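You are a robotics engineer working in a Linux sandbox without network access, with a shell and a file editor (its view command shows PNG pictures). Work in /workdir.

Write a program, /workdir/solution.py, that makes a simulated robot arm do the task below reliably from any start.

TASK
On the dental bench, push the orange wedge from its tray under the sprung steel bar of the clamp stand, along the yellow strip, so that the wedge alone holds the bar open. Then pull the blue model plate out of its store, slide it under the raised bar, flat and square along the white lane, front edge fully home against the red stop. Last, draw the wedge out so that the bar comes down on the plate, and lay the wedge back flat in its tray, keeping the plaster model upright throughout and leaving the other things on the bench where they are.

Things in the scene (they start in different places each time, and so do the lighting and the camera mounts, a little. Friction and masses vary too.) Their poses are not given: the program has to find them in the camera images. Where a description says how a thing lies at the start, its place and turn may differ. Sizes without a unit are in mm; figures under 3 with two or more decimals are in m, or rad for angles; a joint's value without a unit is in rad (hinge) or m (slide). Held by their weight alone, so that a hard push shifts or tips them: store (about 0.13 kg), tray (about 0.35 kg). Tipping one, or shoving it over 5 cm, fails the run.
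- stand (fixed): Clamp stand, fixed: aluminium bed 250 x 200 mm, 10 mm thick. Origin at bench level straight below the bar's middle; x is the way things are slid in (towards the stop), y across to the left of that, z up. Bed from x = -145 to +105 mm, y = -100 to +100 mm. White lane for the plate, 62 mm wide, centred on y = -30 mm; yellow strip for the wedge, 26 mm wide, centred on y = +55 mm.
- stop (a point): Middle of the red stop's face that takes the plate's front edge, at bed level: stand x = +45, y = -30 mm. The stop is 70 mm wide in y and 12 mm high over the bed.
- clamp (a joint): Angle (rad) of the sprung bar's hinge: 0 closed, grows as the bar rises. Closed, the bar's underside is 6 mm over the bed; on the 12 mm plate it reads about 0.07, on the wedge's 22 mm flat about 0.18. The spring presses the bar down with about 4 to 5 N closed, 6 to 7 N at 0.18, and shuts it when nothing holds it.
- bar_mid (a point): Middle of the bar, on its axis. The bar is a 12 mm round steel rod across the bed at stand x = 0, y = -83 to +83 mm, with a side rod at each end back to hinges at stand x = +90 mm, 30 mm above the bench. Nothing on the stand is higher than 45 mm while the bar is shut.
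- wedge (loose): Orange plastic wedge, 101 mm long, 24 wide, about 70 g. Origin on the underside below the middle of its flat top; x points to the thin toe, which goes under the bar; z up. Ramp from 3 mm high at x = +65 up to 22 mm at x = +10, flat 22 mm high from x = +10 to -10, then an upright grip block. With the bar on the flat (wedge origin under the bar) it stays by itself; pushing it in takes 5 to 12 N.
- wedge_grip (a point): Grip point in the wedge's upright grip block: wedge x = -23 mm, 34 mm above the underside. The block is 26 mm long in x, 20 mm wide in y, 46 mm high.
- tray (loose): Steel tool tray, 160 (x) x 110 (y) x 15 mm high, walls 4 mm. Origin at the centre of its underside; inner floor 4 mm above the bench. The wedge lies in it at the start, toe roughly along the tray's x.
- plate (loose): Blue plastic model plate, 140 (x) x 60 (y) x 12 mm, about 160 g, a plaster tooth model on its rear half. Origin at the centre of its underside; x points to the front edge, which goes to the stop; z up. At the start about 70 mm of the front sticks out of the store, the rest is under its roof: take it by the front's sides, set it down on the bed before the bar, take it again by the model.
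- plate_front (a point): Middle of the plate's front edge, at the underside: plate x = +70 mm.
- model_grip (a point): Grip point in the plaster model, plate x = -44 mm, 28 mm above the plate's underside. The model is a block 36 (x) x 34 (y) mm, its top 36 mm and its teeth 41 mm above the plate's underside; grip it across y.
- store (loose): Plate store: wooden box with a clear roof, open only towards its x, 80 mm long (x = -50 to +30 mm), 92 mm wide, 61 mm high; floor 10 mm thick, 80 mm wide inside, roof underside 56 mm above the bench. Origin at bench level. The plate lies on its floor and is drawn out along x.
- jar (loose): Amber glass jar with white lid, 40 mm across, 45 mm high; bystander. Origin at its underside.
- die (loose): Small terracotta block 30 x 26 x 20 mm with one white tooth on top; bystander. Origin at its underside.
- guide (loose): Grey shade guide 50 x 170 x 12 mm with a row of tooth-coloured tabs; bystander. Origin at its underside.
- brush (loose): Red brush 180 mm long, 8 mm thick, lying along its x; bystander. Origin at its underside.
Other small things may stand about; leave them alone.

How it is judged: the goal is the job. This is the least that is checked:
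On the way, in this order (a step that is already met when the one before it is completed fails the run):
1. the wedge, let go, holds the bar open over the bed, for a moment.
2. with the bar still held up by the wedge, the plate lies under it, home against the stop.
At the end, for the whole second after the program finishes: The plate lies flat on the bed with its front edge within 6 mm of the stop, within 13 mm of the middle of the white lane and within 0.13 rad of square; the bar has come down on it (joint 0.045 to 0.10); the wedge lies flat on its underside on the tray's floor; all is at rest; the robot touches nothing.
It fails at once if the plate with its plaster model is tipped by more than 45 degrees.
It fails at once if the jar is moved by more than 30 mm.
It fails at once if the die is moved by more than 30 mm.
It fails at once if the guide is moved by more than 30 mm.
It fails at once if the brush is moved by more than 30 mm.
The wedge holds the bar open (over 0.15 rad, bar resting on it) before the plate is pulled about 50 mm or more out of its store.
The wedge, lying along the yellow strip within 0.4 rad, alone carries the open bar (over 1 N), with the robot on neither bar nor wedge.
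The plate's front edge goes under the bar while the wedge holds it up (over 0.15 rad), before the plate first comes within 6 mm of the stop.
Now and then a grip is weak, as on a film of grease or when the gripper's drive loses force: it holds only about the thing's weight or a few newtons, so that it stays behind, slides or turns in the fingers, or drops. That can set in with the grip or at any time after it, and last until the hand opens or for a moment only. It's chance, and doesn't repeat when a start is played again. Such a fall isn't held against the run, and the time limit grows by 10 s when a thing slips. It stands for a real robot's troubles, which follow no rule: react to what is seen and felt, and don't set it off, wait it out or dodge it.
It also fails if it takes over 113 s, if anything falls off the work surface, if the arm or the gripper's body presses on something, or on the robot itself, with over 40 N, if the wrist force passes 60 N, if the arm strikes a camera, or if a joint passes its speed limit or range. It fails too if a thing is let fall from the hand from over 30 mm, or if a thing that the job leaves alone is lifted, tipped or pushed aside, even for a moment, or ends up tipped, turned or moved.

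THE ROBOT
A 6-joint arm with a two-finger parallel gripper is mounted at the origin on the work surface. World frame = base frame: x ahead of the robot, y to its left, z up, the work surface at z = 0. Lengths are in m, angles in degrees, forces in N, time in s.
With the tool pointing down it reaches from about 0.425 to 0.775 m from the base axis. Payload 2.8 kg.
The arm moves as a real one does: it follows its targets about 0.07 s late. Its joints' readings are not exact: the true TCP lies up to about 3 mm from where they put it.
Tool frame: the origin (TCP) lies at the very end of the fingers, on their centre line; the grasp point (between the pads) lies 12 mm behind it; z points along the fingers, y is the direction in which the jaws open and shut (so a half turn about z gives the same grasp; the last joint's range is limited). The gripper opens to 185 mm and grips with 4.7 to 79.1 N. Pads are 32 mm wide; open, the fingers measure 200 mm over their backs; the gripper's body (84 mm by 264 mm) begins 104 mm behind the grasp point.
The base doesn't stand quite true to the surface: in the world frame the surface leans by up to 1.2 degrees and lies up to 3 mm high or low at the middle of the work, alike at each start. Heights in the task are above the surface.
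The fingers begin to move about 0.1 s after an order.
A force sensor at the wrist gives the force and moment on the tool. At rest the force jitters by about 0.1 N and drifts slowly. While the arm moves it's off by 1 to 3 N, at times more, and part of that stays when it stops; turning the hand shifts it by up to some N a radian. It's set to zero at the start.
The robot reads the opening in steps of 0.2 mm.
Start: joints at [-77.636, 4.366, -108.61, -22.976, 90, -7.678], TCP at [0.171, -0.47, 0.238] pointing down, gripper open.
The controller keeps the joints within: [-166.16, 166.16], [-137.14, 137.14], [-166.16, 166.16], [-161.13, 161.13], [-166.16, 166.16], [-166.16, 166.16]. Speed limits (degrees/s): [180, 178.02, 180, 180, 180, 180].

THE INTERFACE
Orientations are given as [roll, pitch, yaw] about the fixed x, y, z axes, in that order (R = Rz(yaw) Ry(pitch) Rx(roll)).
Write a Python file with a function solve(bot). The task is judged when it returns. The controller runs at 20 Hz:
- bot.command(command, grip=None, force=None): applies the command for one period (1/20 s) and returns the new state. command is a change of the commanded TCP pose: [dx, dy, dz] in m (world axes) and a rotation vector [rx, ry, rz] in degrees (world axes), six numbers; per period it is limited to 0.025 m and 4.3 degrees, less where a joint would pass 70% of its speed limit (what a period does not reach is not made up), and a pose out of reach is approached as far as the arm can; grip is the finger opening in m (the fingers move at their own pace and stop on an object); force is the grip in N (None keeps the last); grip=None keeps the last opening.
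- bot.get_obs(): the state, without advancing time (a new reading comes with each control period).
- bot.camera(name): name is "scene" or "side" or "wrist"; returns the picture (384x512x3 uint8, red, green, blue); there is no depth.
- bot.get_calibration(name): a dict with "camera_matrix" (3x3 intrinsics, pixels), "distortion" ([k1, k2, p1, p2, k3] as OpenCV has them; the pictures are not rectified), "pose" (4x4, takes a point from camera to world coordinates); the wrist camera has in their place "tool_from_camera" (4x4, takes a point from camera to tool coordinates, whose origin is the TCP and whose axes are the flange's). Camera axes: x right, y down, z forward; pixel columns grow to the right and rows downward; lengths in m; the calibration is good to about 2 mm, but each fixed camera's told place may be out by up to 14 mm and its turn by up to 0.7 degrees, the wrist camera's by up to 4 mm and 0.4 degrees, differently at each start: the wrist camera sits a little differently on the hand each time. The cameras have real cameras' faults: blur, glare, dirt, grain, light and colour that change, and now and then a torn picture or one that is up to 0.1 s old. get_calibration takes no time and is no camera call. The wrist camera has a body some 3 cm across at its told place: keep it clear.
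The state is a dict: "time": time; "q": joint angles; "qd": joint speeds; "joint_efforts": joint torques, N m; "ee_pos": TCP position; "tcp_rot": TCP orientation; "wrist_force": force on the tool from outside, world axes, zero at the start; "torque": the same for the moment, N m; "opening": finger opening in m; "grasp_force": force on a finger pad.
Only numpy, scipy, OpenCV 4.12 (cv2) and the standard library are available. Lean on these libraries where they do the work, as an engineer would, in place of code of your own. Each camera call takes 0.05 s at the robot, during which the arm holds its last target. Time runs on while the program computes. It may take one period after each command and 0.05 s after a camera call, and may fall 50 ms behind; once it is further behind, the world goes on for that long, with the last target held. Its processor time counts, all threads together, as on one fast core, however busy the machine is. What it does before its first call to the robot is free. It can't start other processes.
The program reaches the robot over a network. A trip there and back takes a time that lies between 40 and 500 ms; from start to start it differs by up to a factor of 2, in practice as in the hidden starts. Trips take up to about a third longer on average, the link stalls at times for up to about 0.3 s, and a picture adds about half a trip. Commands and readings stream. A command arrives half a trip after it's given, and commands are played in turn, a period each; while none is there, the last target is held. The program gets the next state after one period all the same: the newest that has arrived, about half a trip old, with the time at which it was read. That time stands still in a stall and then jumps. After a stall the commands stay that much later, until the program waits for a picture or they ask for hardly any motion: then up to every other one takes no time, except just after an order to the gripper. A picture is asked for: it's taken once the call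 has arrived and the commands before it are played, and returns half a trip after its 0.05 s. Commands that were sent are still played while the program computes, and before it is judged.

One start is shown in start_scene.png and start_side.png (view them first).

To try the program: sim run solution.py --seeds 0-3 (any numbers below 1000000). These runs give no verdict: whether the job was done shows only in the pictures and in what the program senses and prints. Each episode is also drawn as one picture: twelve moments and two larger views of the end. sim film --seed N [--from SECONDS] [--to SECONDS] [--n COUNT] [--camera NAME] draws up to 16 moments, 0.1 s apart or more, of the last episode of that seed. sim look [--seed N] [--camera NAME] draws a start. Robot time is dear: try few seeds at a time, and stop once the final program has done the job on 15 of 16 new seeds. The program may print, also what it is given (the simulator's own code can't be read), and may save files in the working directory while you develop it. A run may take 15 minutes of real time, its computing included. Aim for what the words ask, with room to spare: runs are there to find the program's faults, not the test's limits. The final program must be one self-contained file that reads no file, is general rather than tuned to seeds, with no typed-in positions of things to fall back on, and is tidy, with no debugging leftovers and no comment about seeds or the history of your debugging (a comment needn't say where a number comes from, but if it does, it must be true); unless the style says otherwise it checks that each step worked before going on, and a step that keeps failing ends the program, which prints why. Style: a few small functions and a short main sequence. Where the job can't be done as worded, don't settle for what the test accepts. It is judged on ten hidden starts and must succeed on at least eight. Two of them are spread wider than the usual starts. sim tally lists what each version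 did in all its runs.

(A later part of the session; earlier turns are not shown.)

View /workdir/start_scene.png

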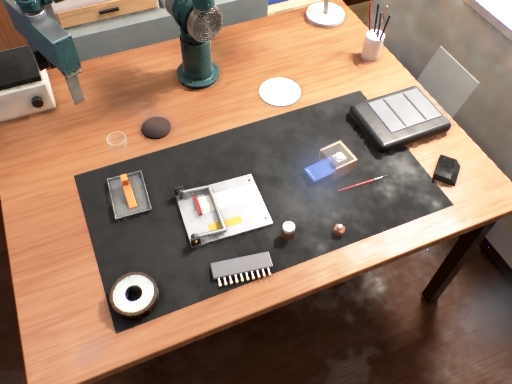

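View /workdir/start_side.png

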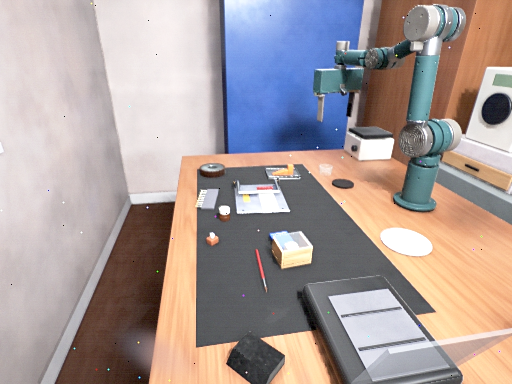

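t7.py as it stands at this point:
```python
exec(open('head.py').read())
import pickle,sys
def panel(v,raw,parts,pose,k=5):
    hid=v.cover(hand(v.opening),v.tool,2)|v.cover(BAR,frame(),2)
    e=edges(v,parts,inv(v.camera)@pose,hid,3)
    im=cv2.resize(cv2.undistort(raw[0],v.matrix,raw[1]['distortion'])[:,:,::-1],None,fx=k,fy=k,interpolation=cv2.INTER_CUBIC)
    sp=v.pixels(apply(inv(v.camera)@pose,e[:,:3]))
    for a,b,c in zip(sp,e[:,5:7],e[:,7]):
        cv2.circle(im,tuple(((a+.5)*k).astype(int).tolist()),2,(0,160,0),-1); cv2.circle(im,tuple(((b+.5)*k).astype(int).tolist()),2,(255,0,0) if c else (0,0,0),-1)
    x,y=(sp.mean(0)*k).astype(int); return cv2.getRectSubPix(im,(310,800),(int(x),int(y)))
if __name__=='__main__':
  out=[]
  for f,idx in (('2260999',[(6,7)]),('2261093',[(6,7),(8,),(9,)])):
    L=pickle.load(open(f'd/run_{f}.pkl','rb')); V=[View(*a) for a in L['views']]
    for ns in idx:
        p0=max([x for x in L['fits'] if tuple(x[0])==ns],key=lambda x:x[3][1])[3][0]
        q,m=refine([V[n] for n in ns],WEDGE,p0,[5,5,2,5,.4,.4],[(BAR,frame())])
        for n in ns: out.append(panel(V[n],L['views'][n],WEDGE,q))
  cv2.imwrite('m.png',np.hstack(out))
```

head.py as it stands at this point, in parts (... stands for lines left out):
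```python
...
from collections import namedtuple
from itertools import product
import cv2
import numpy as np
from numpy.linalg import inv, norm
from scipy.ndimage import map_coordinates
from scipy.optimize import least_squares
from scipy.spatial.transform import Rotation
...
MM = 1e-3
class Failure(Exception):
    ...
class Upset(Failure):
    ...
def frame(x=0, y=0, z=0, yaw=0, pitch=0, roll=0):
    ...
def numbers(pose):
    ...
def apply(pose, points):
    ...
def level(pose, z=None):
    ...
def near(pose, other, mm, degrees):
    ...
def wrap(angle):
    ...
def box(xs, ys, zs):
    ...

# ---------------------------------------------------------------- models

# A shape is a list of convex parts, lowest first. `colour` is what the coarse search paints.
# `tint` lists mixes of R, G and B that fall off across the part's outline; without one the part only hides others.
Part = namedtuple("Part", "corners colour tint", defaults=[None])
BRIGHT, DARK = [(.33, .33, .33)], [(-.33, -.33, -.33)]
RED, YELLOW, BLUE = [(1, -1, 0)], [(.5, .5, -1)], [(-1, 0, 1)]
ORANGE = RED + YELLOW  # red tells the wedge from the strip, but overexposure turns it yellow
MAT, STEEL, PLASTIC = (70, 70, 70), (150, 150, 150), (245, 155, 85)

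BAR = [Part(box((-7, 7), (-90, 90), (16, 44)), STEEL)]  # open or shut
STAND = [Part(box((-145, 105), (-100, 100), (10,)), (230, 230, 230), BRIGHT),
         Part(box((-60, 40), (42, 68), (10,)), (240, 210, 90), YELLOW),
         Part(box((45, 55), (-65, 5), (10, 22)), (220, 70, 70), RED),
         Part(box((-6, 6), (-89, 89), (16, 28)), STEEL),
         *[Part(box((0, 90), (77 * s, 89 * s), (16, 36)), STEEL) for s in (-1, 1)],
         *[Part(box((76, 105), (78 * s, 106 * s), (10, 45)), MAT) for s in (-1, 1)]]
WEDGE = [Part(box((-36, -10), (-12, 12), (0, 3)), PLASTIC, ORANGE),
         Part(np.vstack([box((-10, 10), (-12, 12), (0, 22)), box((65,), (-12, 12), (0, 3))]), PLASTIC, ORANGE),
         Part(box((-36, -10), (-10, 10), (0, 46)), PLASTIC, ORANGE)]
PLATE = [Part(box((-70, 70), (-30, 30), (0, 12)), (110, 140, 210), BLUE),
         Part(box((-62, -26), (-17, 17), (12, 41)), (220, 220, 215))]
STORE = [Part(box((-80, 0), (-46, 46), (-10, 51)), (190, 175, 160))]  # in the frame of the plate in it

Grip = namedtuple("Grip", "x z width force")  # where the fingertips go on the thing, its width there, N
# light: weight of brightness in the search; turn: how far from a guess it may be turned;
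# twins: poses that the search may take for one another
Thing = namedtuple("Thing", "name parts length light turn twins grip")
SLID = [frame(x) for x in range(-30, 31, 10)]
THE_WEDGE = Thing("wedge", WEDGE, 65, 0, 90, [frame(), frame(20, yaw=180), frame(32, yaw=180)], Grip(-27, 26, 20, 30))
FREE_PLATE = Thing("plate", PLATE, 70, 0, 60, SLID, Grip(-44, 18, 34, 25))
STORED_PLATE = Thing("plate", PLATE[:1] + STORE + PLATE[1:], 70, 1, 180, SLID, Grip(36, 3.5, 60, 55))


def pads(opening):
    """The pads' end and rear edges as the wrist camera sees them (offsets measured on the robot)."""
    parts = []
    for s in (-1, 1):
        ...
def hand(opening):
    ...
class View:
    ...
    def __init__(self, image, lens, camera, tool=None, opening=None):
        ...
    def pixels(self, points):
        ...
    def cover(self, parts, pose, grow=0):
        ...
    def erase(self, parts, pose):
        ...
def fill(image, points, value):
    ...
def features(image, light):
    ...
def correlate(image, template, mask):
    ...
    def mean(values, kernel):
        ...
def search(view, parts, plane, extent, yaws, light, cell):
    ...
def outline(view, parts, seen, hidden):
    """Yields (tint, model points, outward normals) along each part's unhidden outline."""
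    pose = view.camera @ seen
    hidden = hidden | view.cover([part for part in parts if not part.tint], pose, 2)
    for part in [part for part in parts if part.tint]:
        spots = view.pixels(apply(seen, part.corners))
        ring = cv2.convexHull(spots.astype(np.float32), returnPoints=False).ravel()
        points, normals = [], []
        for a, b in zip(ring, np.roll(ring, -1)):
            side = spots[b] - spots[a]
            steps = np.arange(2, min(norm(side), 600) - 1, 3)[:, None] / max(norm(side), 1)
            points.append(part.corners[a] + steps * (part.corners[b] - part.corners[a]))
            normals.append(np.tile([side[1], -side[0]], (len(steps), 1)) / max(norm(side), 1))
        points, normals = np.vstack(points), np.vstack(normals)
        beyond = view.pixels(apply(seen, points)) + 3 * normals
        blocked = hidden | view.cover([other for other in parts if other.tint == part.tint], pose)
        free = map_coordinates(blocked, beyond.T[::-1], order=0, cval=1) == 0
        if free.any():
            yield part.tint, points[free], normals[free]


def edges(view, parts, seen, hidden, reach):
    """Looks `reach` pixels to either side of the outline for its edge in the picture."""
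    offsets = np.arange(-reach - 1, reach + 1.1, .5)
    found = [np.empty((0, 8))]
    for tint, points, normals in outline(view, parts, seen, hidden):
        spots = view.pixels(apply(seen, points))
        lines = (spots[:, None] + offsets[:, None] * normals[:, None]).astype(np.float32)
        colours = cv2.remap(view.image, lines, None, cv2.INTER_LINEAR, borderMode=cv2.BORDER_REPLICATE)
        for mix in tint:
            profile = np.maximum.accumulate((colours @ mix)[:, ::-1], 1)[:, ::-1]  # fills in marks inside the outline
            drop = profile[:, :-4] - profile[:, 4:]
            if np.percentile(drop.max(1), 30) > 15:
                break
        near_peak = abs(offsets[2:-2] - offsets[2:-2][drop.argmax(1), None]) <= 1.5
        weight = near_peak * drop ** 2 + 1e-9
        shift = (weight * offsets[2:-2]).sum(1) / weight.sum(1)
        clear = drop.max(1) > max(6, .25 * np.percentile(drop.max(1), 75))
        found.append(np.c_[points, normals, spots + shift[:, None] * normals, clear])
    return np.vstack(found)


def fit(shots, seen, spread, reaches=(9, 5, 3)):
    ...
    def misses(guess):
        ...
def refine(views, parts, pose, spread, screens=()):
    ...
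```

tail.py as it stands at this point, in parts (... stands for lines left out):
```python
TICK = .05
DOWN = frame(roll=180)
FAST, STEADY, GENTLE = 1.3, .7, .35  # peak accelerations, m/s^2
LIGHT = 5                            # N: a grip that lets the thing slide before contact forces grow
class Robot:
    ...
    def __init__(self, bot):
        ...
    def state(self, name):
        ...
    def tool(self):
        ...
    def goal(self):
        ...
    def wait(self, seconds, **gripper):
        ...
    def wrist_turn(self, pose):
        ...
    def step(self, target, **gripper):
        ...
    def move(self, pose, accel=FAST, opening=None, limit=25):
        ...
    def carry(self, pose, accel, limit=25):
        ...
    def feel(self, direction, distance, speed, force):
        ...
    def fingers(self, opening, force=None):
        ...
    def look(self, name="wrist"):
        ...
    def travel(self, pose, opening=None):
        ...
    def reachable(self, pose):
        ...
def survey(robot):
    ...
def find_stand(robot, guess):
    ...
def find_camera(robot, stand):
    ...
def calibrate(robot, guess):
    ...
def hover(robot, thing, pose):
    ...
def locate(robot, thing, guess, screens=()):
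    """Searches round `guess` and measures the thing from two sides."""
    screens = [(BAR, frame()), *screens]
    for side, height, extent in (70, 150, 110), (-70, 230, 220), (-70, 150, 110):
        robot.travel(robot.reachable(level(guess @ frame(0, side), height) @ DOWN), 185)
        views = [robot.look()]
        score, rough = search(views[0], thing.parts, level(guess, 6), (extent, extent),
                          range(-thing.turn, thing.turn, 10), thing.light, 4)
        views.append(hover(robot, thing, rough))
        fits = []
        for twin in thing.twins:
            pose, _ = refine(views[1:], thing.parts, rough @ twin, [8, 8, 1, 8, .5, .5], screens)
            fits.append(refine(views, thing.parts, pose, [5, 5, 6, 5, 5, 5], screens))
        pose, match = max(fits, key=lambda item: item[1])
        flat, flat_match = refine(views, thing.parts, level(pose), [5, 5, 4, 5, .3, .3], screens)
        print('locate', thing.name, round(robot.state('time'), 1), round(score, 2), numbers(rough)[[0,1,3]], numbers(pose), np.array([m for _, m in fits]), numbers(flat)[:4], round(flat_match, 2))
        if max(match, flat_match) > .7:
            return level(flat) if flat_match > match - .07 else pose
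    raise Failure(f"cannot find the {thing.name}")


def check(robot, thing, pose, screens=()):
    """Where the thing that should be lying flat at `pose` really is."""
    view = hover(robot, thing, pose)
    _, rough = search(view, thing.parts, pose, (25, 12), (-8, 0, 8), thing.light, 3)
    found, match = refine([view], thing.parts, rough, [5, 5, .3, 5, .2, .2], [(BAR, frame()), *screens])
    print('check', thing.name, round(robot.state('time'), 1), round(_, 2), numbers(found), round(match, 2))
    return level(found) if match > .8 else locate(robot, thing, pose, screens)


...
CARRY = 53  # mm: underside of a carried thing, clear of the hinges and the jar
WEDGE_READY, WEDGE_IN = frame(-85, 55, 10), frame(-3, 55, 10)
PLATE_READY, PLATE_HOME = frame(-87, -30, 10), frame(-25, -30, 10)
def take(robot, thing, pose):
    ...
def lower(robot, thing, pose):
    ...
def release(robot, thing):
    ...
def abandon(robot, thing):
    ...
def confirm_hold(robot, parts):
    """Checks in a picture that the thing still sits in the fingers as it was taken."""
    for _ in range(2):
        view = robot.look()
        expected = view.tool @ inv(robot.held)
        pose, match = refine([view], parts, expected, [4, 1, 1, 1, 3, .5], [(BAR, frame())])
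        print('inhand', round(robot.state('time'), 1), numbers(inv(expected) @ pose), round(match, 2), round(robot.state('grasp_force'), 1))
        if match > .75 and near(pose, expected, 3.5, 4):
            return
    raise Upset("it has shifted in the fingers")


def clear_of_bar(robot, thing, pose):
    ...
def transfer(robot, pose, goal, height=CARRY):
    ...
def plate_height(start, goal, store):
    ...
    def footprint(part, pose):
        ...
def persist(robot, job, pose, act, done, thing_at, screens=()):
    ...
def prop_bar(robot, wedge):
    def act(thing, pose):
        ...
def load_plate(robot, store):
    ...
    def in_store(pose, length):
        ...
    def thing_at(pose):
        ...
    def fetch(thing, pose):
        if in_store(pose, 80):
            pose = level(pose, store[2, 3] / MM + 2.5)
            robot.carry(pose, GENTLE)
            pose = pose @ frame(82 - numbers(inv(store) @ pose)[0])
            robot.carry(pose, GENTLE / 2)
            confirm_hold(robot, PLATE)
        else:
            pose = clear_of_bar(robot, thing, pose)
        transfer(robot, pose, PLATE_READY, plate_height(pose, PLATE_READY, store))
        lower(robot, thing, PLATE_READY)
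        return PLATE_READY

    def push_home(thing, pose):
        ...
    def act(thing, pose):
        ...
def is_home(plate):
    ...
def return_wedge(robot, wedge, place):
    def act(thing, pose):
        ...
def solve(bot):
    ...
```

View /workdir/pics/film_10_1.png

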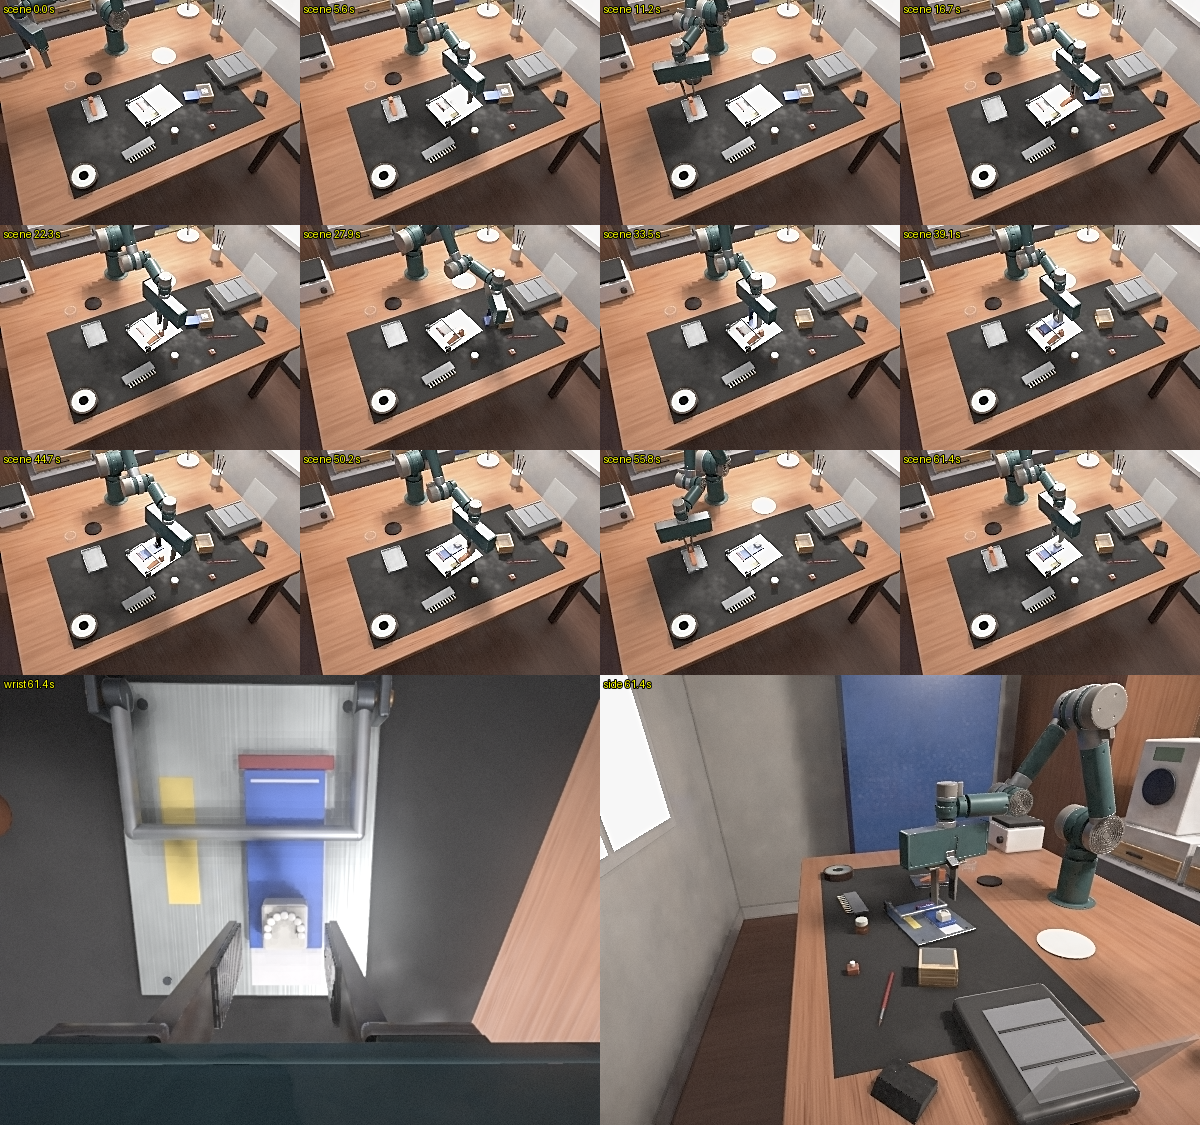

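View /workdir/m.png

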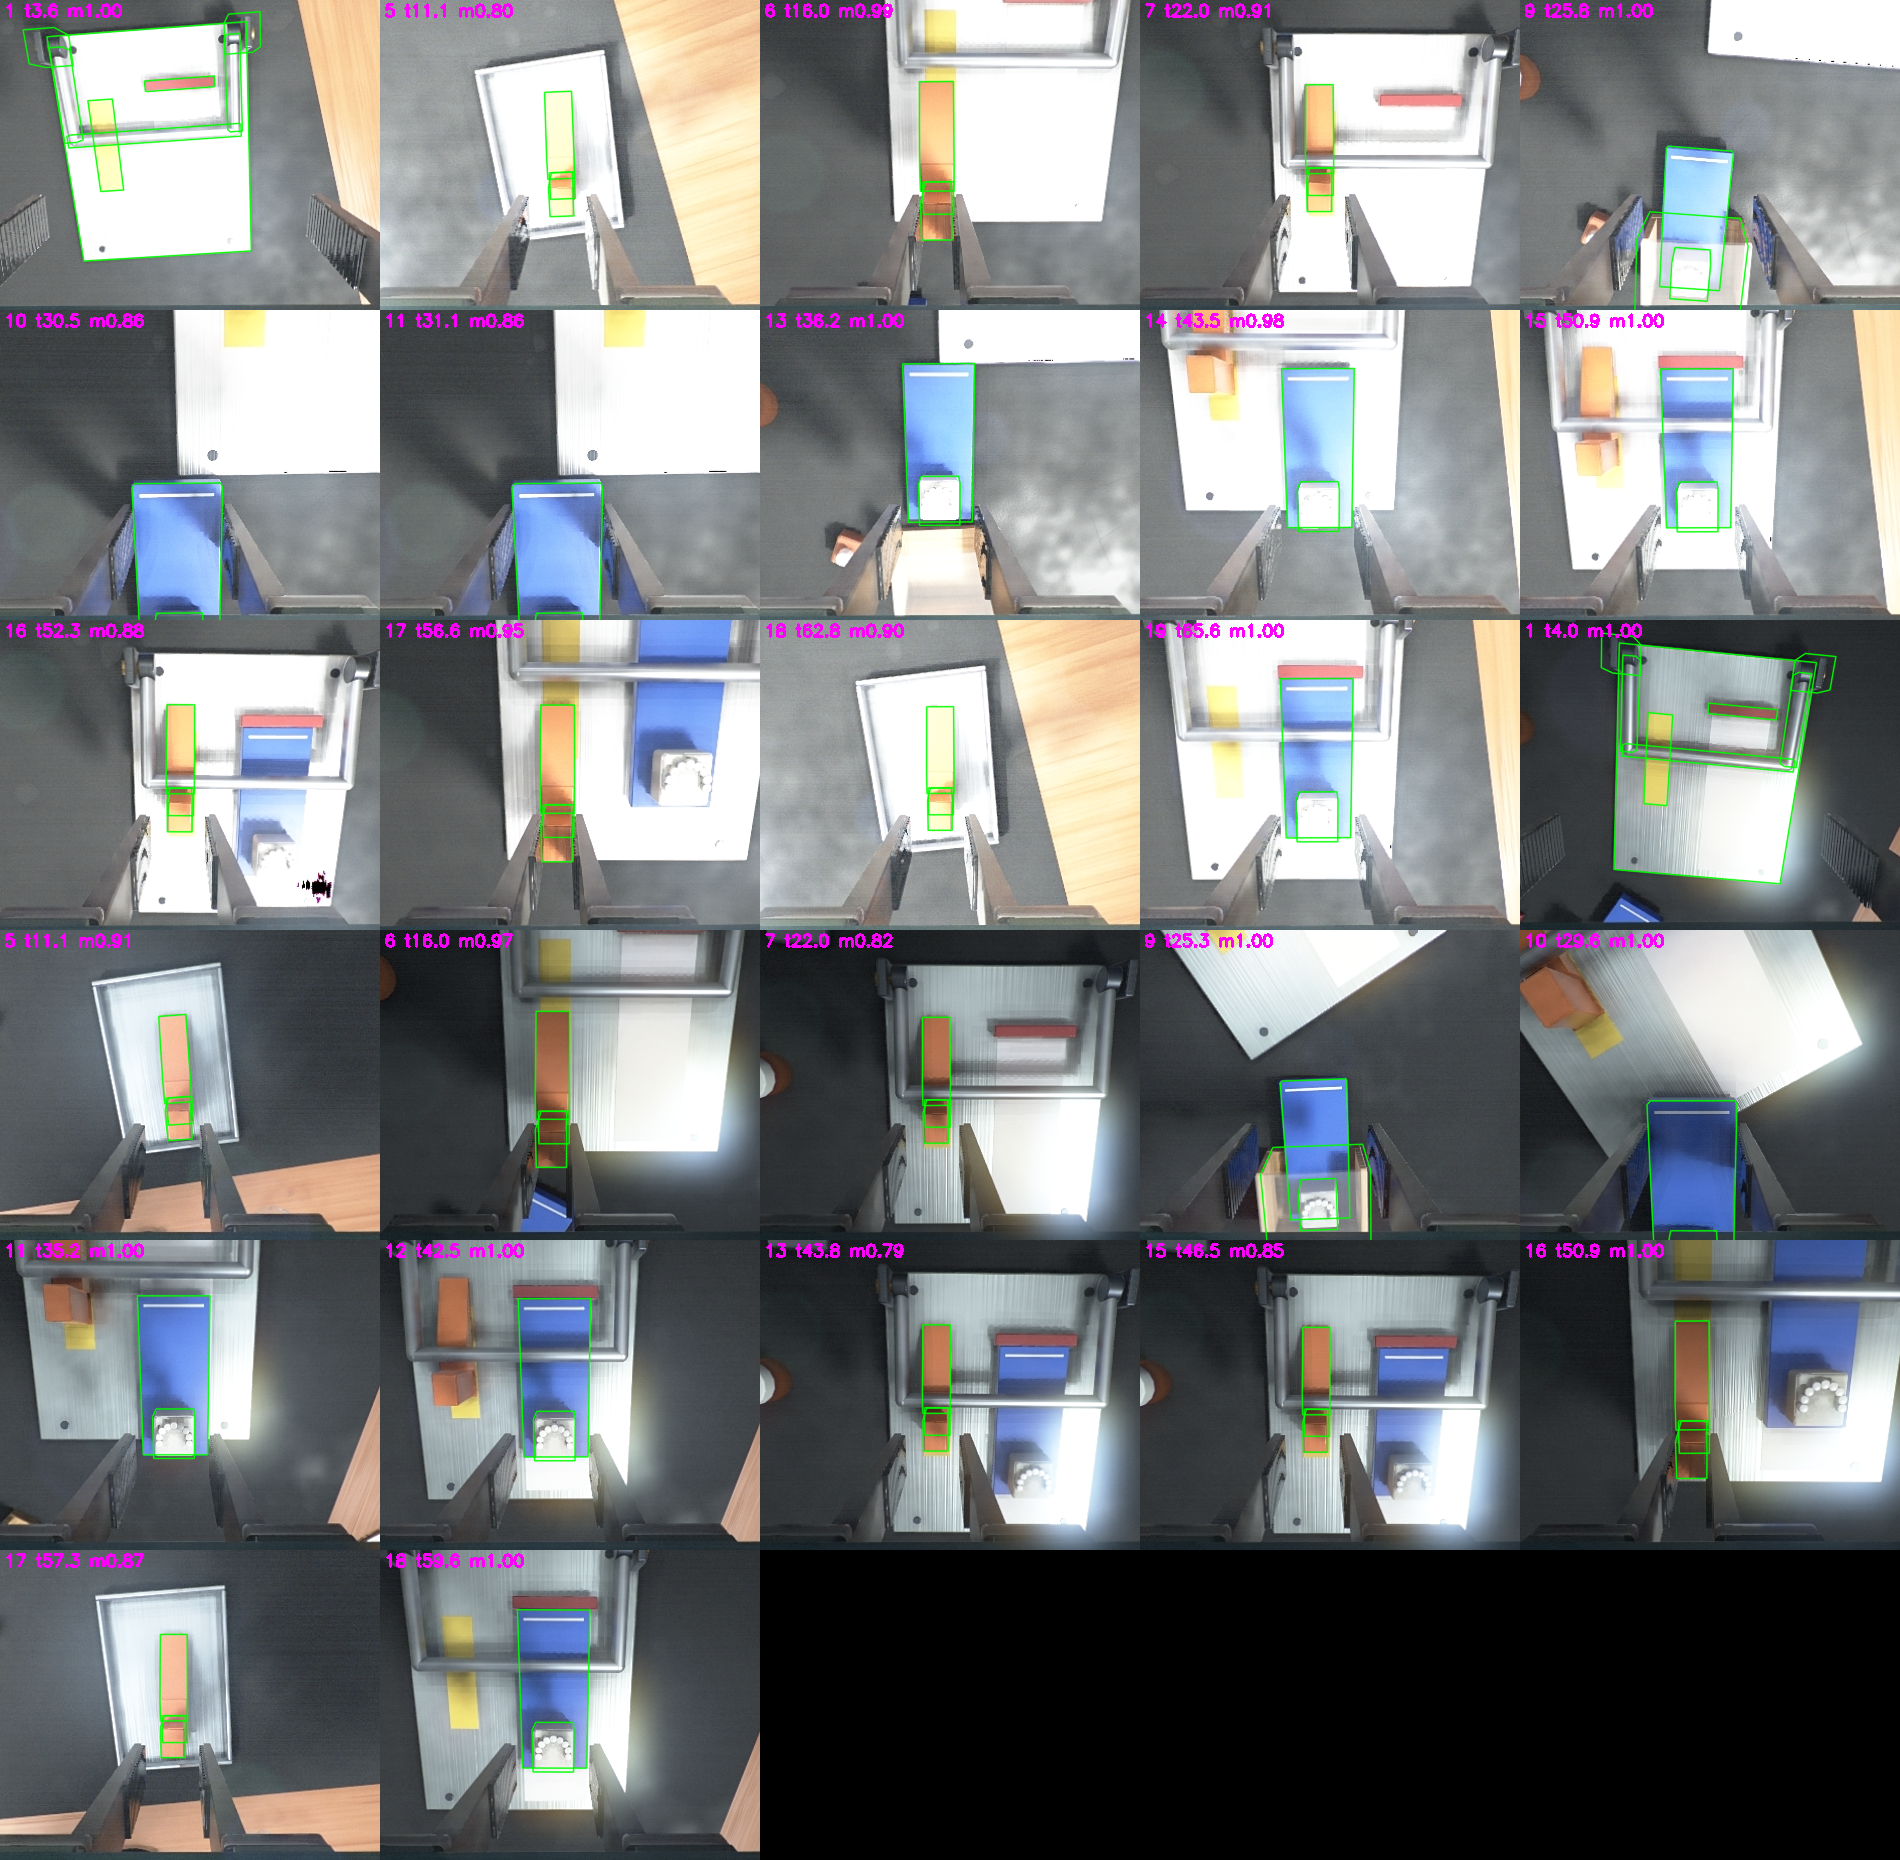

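```bash
cd /workdir; cat > t9.py <<'E'
exec(open('t7.py').read().split("if __name__")[0])
np.set_printoptions(precision=1,suppress=True,linewidth=250)
out=[]
for f,pl,ws in (('2264131',14,(4,5,16)),('2264047',11,(7,13,14))):
    L=pickle.load(open(f'd/run_{f}.pkl','rb')); V=[View(*a) for a in L['views']]
    p=[x for x in L['fits'] if x[0]==[pl]][0][3][0]; a=L['views'][pl]; v=V[pl]; u=cv2.undistort(a[0],v.matrix,a[1]['distortion']).astype(np.float32)
    def samp(P): return cv2.remap(u,v.pixels(apply(inv(v.camera)@p,np.array(P)*MM))[None].astype(np.float32),None,cv2.INTER_LINEAR)[0]@[-1,0,1]
    xs=np.arange(56,73,.5); print(dict(zip(xs.tolist(),np.mean([samp([(x,y,12) for x in xs]) for y in range(-15,15)],0).round().tolist())))
    ys=np.arange(-32,33,1); print(samp([(62,y,12) for y in ys]).round())
    for n in ws:
        q=max([x for x in L['fits'] if n in x[0] and (len(x[0])==2 or n not in (4,5,14))],key=lambda x:x[3][1])[3][0]
        out.append(panel(V[n],L['views'][n],WEDGE,q))
cv2.imwrite('m.png',np.hstack(out))
E
python3 t9.py
```

View /workdir/m.png

```text
{56.0: 85.0, 56.5: 85.0, 57.0: 86.0, 57.5: 86.0, 58.0: 85.0, 58.5: 82.0, 59.0: 77.0, 59.5: 67.0, 60.0: 54.0, 60.5: 33.0, 61.0: 17.0, 61.5: 4.0, 62.0: 4.0, 62.5: 10.0, 63.0: 23.0, 63.5: 44.0, 64.0: 62.0, 64.5: 75.0, 65.0: 83.0, 65.5: 88.0, 66.0: 92.0, 66.5: 94.0, 67.0: 96.0, 67.5: 96.0, 68.0: 93.0, 68.5: 90.0, 69.0: 81.0, 69.5: 71.0, 70.0: 58.0, 70.5: 44.0, 71.0: 32.0, 71.5: 22.0, 72.0: 16.0, 72.5: 12.0}
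[  0.   3.  25.  64.  77.  76.  53.  12.   7.   5.   4.   4.   4.   4.   4.   4.   4.   4.   3.   3.   3.   3.   3.   3.   4.   4.   4.   4.   4.   3.   3.   3.   3.   4.   4.   4.   4.   4.   4.   4.   3.   3.   4.   4.   4.   4.   3.   3.   3.
   3.   3.   3.   3.   2.   2.   2.   4.  34.  85. 103. 100.  79.  48.  22.   7.]
{56.0: 121.0, 56.5: 120.0, 57.0: 119.0, 57.5: 119.0, 58.0: 117.0, 58.5: 116.0, 59.0: 112.0, 59.5: 106.0, 60.0: 98.0, 60.5: 85.0, 61.0: 71.0, 61.5: 56.0, 62.0: 46.0, 62.5: 42.0, 63.0: 51.0, 63.5: 64.0, 64.0: 80.0, 64.5: 90.0, 65.0: 99.0, 65.5: 105.0, 66.0: 107.0, 66.5: 108.0, 67.0: 107.0, 67.5: 105.0, 68.0: 101.0, 68.5: 94.0, 69.0: 84.0, 69.5: 72.0, 70.0: 57.0, 70.5: 44.0, 71.0: 31.0, 71.5: 23.0, 72.0: 17.0, 72.5: 14.0}
[ 22.  31.  63. 100. 122. 124. 109.  54.  35.  34.  34.  34.  33.  35.  34.  36.  36.  36.  37.  38.  38.  39.  41.  41.  42.  41.  43.  44.  44.  46.  48.  49.  50.  50.  50.  50.  50.  50.  51.  50.  51.  51.  52.  51.  51.  51.  51.  52.  52.
  53.  53.  53.  53.  52.  52.  53.  55.  67.  87.  98.  98.  83.  57.  32.  19.]
```

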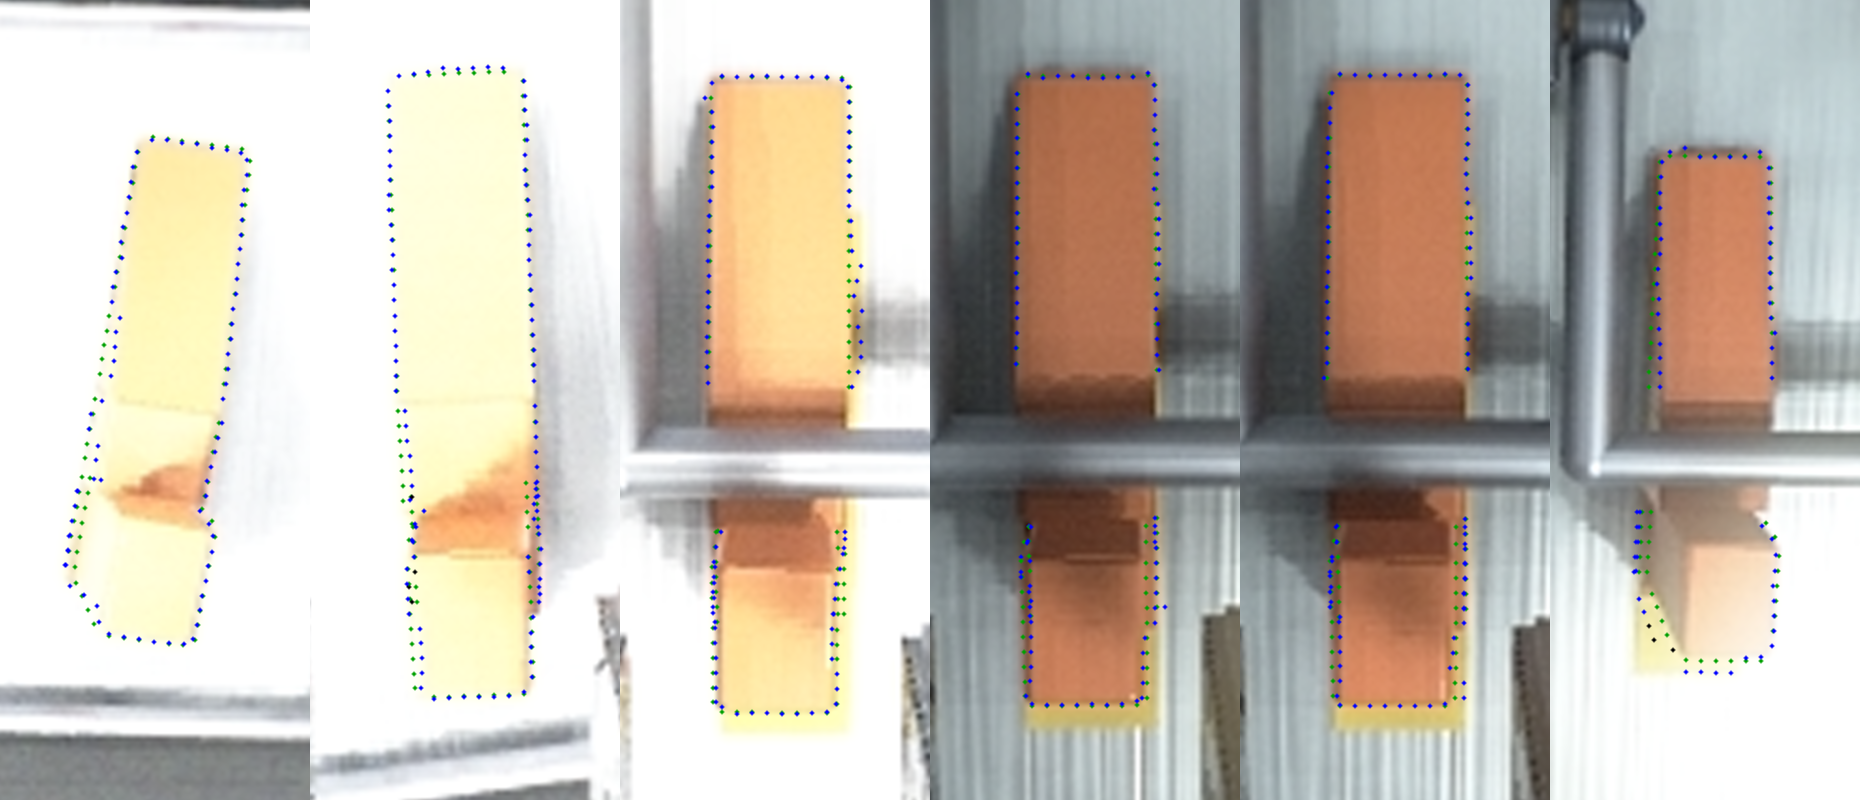

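```bash
cd /workdir; python3 - <<'E'
s=open('head.py').read()
s=s.replace('''        beyond = view.pixels(apply(seen, points)) + 3 * normals
        blocked = hidden | view.cover([other for other in parts if other.tint == part.tint], pose)
        free = map_coordinates(blocked, beyond.T[::-1], order=0, cval=1) == 0
''','''        spots = view.pixels(apply(seen, points))
        rest = view.cover([other for other in parts if other.tint == part.tint and other is not part], pose)
        free = (map_coordinates(hidden, (spots + 3 * normals).T[::-1], order=0, cval=1) == 0) & \\
               (map_coordinates(rest, (spots + .5 * normals).T[::-1], order=0) == 0)
''')
s=s.replace("< 1.3))","< 1.5))")
s=s.replace('''BLUE),
''','''BLUE),
         Part(box((60.5, 63.5), (-25, 25), (12,)), (200, 205, 215), NOT_BLUE),
''')
s=s.replace("RED, YELLOW, BLUE = [(1, -1, 0)], [(.5, .5, -1)], [(-1, 0, 1)]","RED, YELLOW, BLUE, NOT_BLUE = [(1, -1, 0)], [(.5, .5, -1)], [(-1, 0, 1)], [(1, 0, -1)]")
s=s.replace("PLATE[:1] + STORE + PLATE[1:]","PLATE[:2] + STORE + PLATE[2:]")
s=s.replace("light turn twins grip","light turn twins aside grip")
s=s.replace("frame(32, yaw=180)], Grip","frame(32, yaw=180)], (0, 60), Grip").replace("SLID, Grip","SLID, (-70, 0), Grip")
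open('head.py','w').write(s)
s=open('tail.py').read()
s=s.replace("for side, height, extent in (70, 150, 110), (-70, 230, 220), (-70, 150, 110):","for turn, height, extent in (0, 140, 110), (0, 230, 220), (50, 140, 110):")
s=s.replace("level(guess @ frame(0, side), height) @ DOWN","level(guess, height) @ frame(yaw=turn) @ frame(*thing.aside) @ DOWN")
s=s.replace("match > .8 else locate","match > .75 else locate")
s=s.replace("near(pose, expected, 3.5, 4)","near(pose, expected, 4, 4)").replace("frame(82 - ","frame(83 - ")
open('tail.py','w').write(s)
E
cat > t10.py <<'E'
exec(open('head.py').read())
import pickle
np.set_printoptions(precision=2,suppress=True,linewidth=200)
for f in ('2264131','2264047'):
    L=pickle.load(open(f'd/run_{f}.pkl','rb')); V=[View(*a) for a in L['views']]; best={}
    for x in L['fits'][1:]:
        k=tuple(x[0])
        if k not in best or x[3][1]>best[k][3][1]: best[k]=x
    for ns,parts,p0,(p,m),t in best.values():
        P=WEDGE if parts[0][1]==PLASTIC else PLATE if len(parts)==2 else STORED_PLATE.parts
        q,m2=refine([V[n] for n in ns],P,p0,[5,5,4 if len(ns)>1 else .5,5,.4,.4],[(BAR,frame())]); print(ns,len(P),numbers(p)[:4],round(m,2),numbers(q)[:4],round(m2,2))
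E
python3 t10.py; cat head.py tail.py devwrap.py > dev.py; sim run dev.py --seeds 10,17,21,27
```

```text
[5] 3 [347.17  78.51   6.01  86.18] 0.8 [347.13  78.55   6.01  86.13] 0.87
[4, 5] 3 [347.19  77.99   2.56  86.38] 0.8 [347.    77.7    3.73  86.22] 0.88
[6] 3 [-83.21  55.87  54.19   0.4 ] 0.99 [-83.19  55.91  53.99   0.45] 0.92
[7] 3 [-2.01 55.53 10.01  0.34] 0.91 [-2.02 55.58 10.02  0.29] 0.93
[9] 4 [-298.53  100.68    6.26   -0.48] 1.0 [-298.48  100.55    6.05   -0.46] 1.0
[8, 9] 4 [-297.45  101.32   10.26   -1.09] 0.93 [-297.95  101.07    8.92   -1.01] 0.95
[10] 3 [-218.82   99.3    14.07   -0.62] 0.86 [-216.42   99.02   14.13    0.01] 0.8
[11] 3 [-218.83   99.3    14.07   -0.65] 0.86 [-216.42   99.03   14.13   -0.02] 0.77
[13] 3 [-216.4    99.6     5.29   -0.67] 1.0 [-216.94   99.59    5.79   -0.76] 0.94
[12, 13] 3 [-227.74  100.66    0.74   -0.88] 0.92 [-227.69  100.08    0.37   -0.92] 0.66
[14] 3 [-87.54 -28.85   9.98   0.25] 0.98 [-87.6  -28.85   9.94   0.24] 0.98
[15] 3 [-25.69 -27.98   9.97   0.22] 1.0 [-25.63 -27.97   9.92   0.17] 1.0
[16] 3 [-1.49 55.77 10.01  0.08] 0.88 [-1.48 55.69 10.02  0.19] 0.89
[17] 3 [-86.05  56.14  12.35   0.15] 0.95 [-86.06  56.2   12.36   0.07] 0.95
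[18] 3 [348.33  77.08   3.2   86.4 ] 0.9 [348.36  77.08   3.24  86.47] 0.98
[19] 3 [-25.5  -28.06   9.97   0.21] 1.0 [-25.52 -28.06   9.92   0.21] 1.0
[5] 3 [ 252.82 -198.33    5.7    71.56] 0.91 [ 252.83 -198.29    5.92   71.51] 0.98
[4, 5] 3 [ 252.61 -198.46    3.55   71.25] 0.91 [ 252.67 -198.46    3.98   71.32] 0.97
[6] 3 [-83.54  54.97  53.7   -0.02] 0.97 [-83.56  55.01  53.7   -0.07] 1.0
[7] 3 [-2.96 54.53  9.99  0.37] 0.82 [-2.96 54.58  9.97  0.33] 0.95
[9] 4 [-251.01   97.62    6.28  -30.49] 1.0 [-250.1    96.91    6.05  -30.2 ] 0.97
[8, 9] 4 [-249.96   96.12   12.35  -30.04] 1.0 [-249.04   95.8    11.78  -30.03] 0.94
[10] 3 [-180.42   56.41   15.82  -29.78] 1.0 [-177.87   54.94   15.89  -29.76] 0.72
[11] 3 [-86.15 -28.51   9.99   0.24] 1.0 [-85.89 -28.51   9.97   0.24] 1.0
[12] 3 [-25.25 -29.32   9.99   0.17] 1.0 [-25.01 -29.31   9.99   0.17] 1.0
[13] 3 [-2.43 54.58  9.99  0.4 ] 0.79 [-2.42 54.52  9.98  0.48] 0.97
[15] 3 [-3.87 54.45  6.42  0.36] 0.85 [-3.79 54.41  6.09  0.43] 0.94
[14, 15] 3 [-3.29 55.03  5.77 -0.24] 0.8 [-3.61 54.47  8.04  0.31] 0.84
[16] 3 [-83.42  54.43  10.66   0.58] 1.0 [-83.52  54.42  10.42   0.68] 0.95
[17] 3 [ 252.52 -197.66    3.41   71.34] 0.87 [ 252.52 -197.66    3.41   71.34] 0.98
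[18] 3 [-25.17 -29.4    9.97   0.17] 1.0 [-24.85 -29.39   9.96   0.15] 1.0
seed 10: ran (62.99 s, 1.68 s of it while the program computed)
  peaks (forces smoothed over 0.04 s; joint_speed as a share of its limit): {'wrist_N': 15.62, 'joint_speed': 0.53}
  printed:
    stand [ 541.31  -81.07   -1.42 -100.18   -0.04   -0.37] 1.0
    pads [-5.   -1.94  2.62] 0.9512195121951219
    calib 8.3 [ 538.4   -85.95    1.73 -100.2    -0.17   -0.89] [-0.    0.05  0.   -0.01  0.05 -0.15] 0.9465408805031447
    locate wedge 11.8 0.77 [290.16  -4.35 110.2 ] [285.41   8.81   5.09 -66.6   -0.96   0.58] [0.58 0.92 0.6 ] [285.35   8.75   5.82 -66.57] 0.92
    take 17.2 19.8 30.0 [-0.4  -0.24 -0.1 ]
    inhand 20.2 [ 1.07 -0.01 -0.17  0.09  1.51  0.01] 0.95 30.0
    check wedge 26.3 0.78 [-6.77 57.3  10.    0.95 -0.    0.01] 0.97
    locate plate 30.6 0.82 [-275.6   -67.32   30.19] [-277.57  -67.03   12.3    31.1     1.28    0.36] [0.41 0.93 0.92 0.92 0.92 0.92 0.26] [-277.36  -66.9    11.13   31.06] 0.91
    take 32.1 59.7 55.0 [0.52 0.58 0.1 ]
    inhand 34.7 [-1.25 -0.03 -0.05  0.14  1.05  0.01] 0.75 55.0
    check plate 40.4 0.9 [-86.61 -28.57   9.98   0.09   0.01  -0.  ] 1.0
    take 41.8 34.0 24.9 [ 0.44 -0.33 -0.13]
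    home True [-24.61 -29.26  10.08] [1.48 5.45 6.22]
    check plate 47.7 0.8 [-25.41 -28.72   9.99   0.18   0.01  -0.  ] 1.0
    check wedge 49.0 0.8 [-5.93 57.51 10.    0.67 -0.    0.01] 1.0
    take 50.4 19.8 29.9 [0.34 0.3  0.23]
    inhand 53.3 [-1.32  0.27  0.05  0.11 -0.01 -0.01] 1.0 29.9
    check wedge 59.3 0.87 [285.73   9.7    5.8  -66.12   0.01   0.  ] 0.97
    check plate 61.5 0.81 [-25.06 -28.68   9.99   0.21   0.01  -0.  ] 1.0
    done
    LOG d/run_2265402.pkl
seed 17: ran (69.23 s, 1.69 s of it while the program computed)
  peaks (forces smoothed over 0.04 s; joint_speed as a share of its limit): {'wrist_N': 18.0, 'joint_speed': 0.7}
  printed:
    stand [523.69 -92.41   3.2  -94.33   0.14  -0.51] 0.9970588235294118
    pads [-0.54  0.24 -1.69] 0.95
    calib 8.4 [524.5  -93.04   2.27 -94.21  -0.33  -0.77] [-0.28 -0.57 -0.   -0.11  0.02  0.01] 0.9538461538461539
    locate wedge 12.0 0.84 [ 318.75 -162.62   74.21] [ 320.74 -160.27    4.32   72.3     0.8    -0.52] [0.95 0.71 0.77] [ 320.67 -160.06    3.87   72.27] 0.97
    take 13.5 19.8 29.9 [ 0.35  0.83 -0.52]
    inhand 17.0 [-0.34  0.76 -0.21  0.16  1.68 -0.07] 1.0 29.9
    check wedge 23.1 0.76 [-7.37 57.7  10.    0.26 -0.    0.01] 0.98
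    locate plate 27.5 0.83 [-355.4    -9.38   14.22] [-352.4   -11.33   13.52   20.61    1.97    0.81] [0.39 0.51 0.99 0.99 0.98 0.54 0.29] [-352.05  -11.25   11.83   20.53] 0.96
    take 29.2 59.7 55.0 [0.41 0.67 0.36]
    inhand 31.8 [-1.26  0.53  0.08 -0.05  0.98 -0.04] 0.87 55.0
    check plate 37.9 0.87 [-86.9  -28.92   9.99  -0.07   0.01  -0.  ] 1.0
    take 39.5 34.0 24.9 [ 0.06 -0.24 -0.36]
    home True [-24.97 -29.6   10.06] [0.73 4.69 5.97]
    check plate 45.4 0.7 [-25.   -28.9   10.     0.01   0.01  -0.  ] 1.0
    check wedge 46.8 0.78 [-6.8  57.59 10.    0.26 -0.   -0.  ] 0.88
    take 48.5 19.8 30.0 [0.44 0.45 0.4 ]
    returning the wedge: it slipped from the fingers 49.875
    locate wedge 54.3 0.77 [-8.1  57.8   0.28] [-7.23 58.18 11.04  0.01 -0.24 -0.45] [0.89 0.67 0.65] [-7.21 58.38 11.78 -0.15] 0.92
    take 55.8 19.8 29.9 [ 0.63 -0.58 -0.53]
    inhand 58.6 [-0.92  0.43 -0.27 -0.06  2.45 -0.04] 0.99 30.0
    check wedge 65.3 0.91 [ 320.65 -159.58    3.85   72.54    0.01    0.01] 0.97
    check plate 67.7 0.71 [-24.74 -28.94   9.98  -0.01   0.01  -0.  ] 1.0
    done
    LOG d/run_2265658.pkl
seed 21: ran (60.58 s, 1.52 s of it while the program computed)
  peaks (forces smoothed over 0.04 s; joint_speed as a share of its limit): {'wrist_N': 9.05, 'joint_speed': 0.59}
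  printed:
    stand [ 633.1  -145.58    0.21 -102.09    0.02   -0.5 ] 0.9941348973607038
    pads [-1.53  0.98 -0.37] 0.95
    calib 8.0 [ 634.04 -147.55    0.81 -102.11   -0.4    -0.68] [-0.19 -0.27  0.   -0.03  0.04  0.11] 0.9517167381974249
    locate wedge 11.1 0.84 [258.78  -5.94 102.12] [257.88  -6.86   6.02 105.83   0.69  -0.56] [0.95 0.7  0.74] [257.7   -6.68   5.79 105.73] 0.95
    take 12.6 19.8 30.0 [-0.21  0.26  0.34]
    inhand 16.4 [-0.66  0.35 -0.2   0.14  1.31 -0.03] 1.0 30.0
    check wedge 22.2 0.8 [-7.   54.97 10.01  0.41 -0.01  0.01] 0.93
    locate plate 26.6 0.85 [-319.92 -118.22   -7.88] [-318.89 -121.55   12.57   -4.68    1.04    0.59] [0.41 0.51 0.99 0.99 0.56 0.56 0.25] [-318.72 -121.61   11.78   -4.77] 0.99
    take 28.2 59.7 55.0 [0.66 0.25 0.17]
    inhand 30.7 [-1.22  0.19 -0.01  0.13  0.48  0.  ] 1.0 55.0
    check plate 36.5 0.88 [-86.43 -29.1   10.     0.12   0.01  -0.  ] 1.0
    take 38.0 33.8 25.0 [ 0.45 -0.13  0.09]
    home True [-23.91 -27.9   12.09] [0.96 3.   7.83]
    check plate 43.9 0.76 [-25.18 -27.63  10.01   0.27   0.01  -0.  ] 1.0
    check wedge 45.2 0.82 [-6.06 54.8  10.03  0.41 -0.01  0.01] 0.95
    take 46.6 19.8 29.9 [0.55 0.48 0.88]
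    inhand 49.4 [-1.8   0.42  0.03  0.12 -0.54 -0.04] 0.91 29.9
    check wedge 56.1 0.89 [257.41  -7.18   5.77 105.25   0.01   0.02] 0.98
    check plate 59.1 0.75 [-24.83 -27.61  10.02   0.19   0.01  -0.  ] 1.0
    done
    LOG d/run_2265405.pkl
seed 27: ran (88.8 s, 1.83 s of it while the program computed)
  peaks (forces smoothed over 0.04 s; joint_speed as a share of its limit): {'wrist_N': 9.84, 'joint_speed': 0.56}
  printed:
    stand [578.91 -45.49  -1.43 -95.33  -0.19  -0.4 ] 0.9971590909090909
    pads [-2.55  3.49  2.29] 0.95
    calib 8.5 [582.71 -48.21   1.65 -95.28  -0.43  -0.43] [-0.52 -0.3   0.   -0.07  0.04  0.09] 0.9473684210526315
    locate wedge 11.7 0.73 [200.68  50.23  85.28] [201.87  69.09   6.37 -96.39   0.76   0.37] [0.61 0.99 0.99] [201.73  68.77   5.67 -96.37] 0.97
    take 13.5 19.8 30.0 [-0.05  0.38  0.09]
    inhand 17.1 [ 0.33 -0.    0.01  0.    0.03 -0.  ] 0 30.0
    inhand 17.7 [ 0.41 -0.    0.01  0.01  0.04 -0.  ] 0 30.0
    wedging the bar: it has shifted in the fingers 17.7333
    locate wedge 27.9 0.84 [-84.59  55.15   0.  ] [-83.83  56.35   8.97   0.27  -1.26  -0.64] [0.95 0.69 0.78] [-83.96  56.64  10.14   0.01] 0.97
    take 29.4 19.8 30.0 [0.41 0.47 0.58]
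    check wedge 33.8 0.81 [-2.02 55.63  9.99  0.09  0.    0.01] 0.96
    locate plate 43.6 0.81 [-233.31 -114.21  -24.72] [-238.03 -110.95   12.14  -29.83    0.85   -0.34] [0.46 0.81 0.8  0.81 0.52 0.25 0.19] [-237.6  -111.18   12.69  -29.77] 0.8
    take 49.0 59.5 55.0 [-0.1   0.1  -0.06]
    inhand 51.6 [-0.18 -0.51  0.55  0.32 -0.04  0.02] 0.99 55.0
    check plate 61.1 0.92 [-86.04 -28.22  10.01   0.23   0.01  -0.  ] 1.0
    take 62.5 33.8 24.9 [ 0.23 -0.27 -0.17]
    home True [-25.02 -29.55   9.88] [0.39 4.95 3.91]
    check plate 68.4 0.81 [-25.25 -28.88  10.01  -0.02   0.01  -0.  ] 1.0
    check wedge 69.8 0.82 [-1.05 55.44 10.    0.17  0.   -0.  ] 0.93
    take 71.3 19.8 30.0 [0.59 0.53 0.6 ]
    inhand 74.3 [-1.66  0.53  0.2   0.09 -1.37 -0.03] 0.99 30.0
    check wedge 84.7 0.9 [202.98  70.85   5.67 -96.51   0.     0.  ] 0.95
    check plate 87.3 0.81 [-24.95 -28.96  10.    -0.03   0.02  -0.  ] 1.0
    done
    LOG d/run_2265625.pkl
seed 10 drawn, picture: /workdir/pics/film_14_10.png
seed 17 drawn, picture: /workdir/pics/film_14_17.png
seed 21 drawn, picture: /workdir/pics/film_14_21.png
seed 27 drawn, picture: /workdir/pics/film_14_27.png
4 run
```

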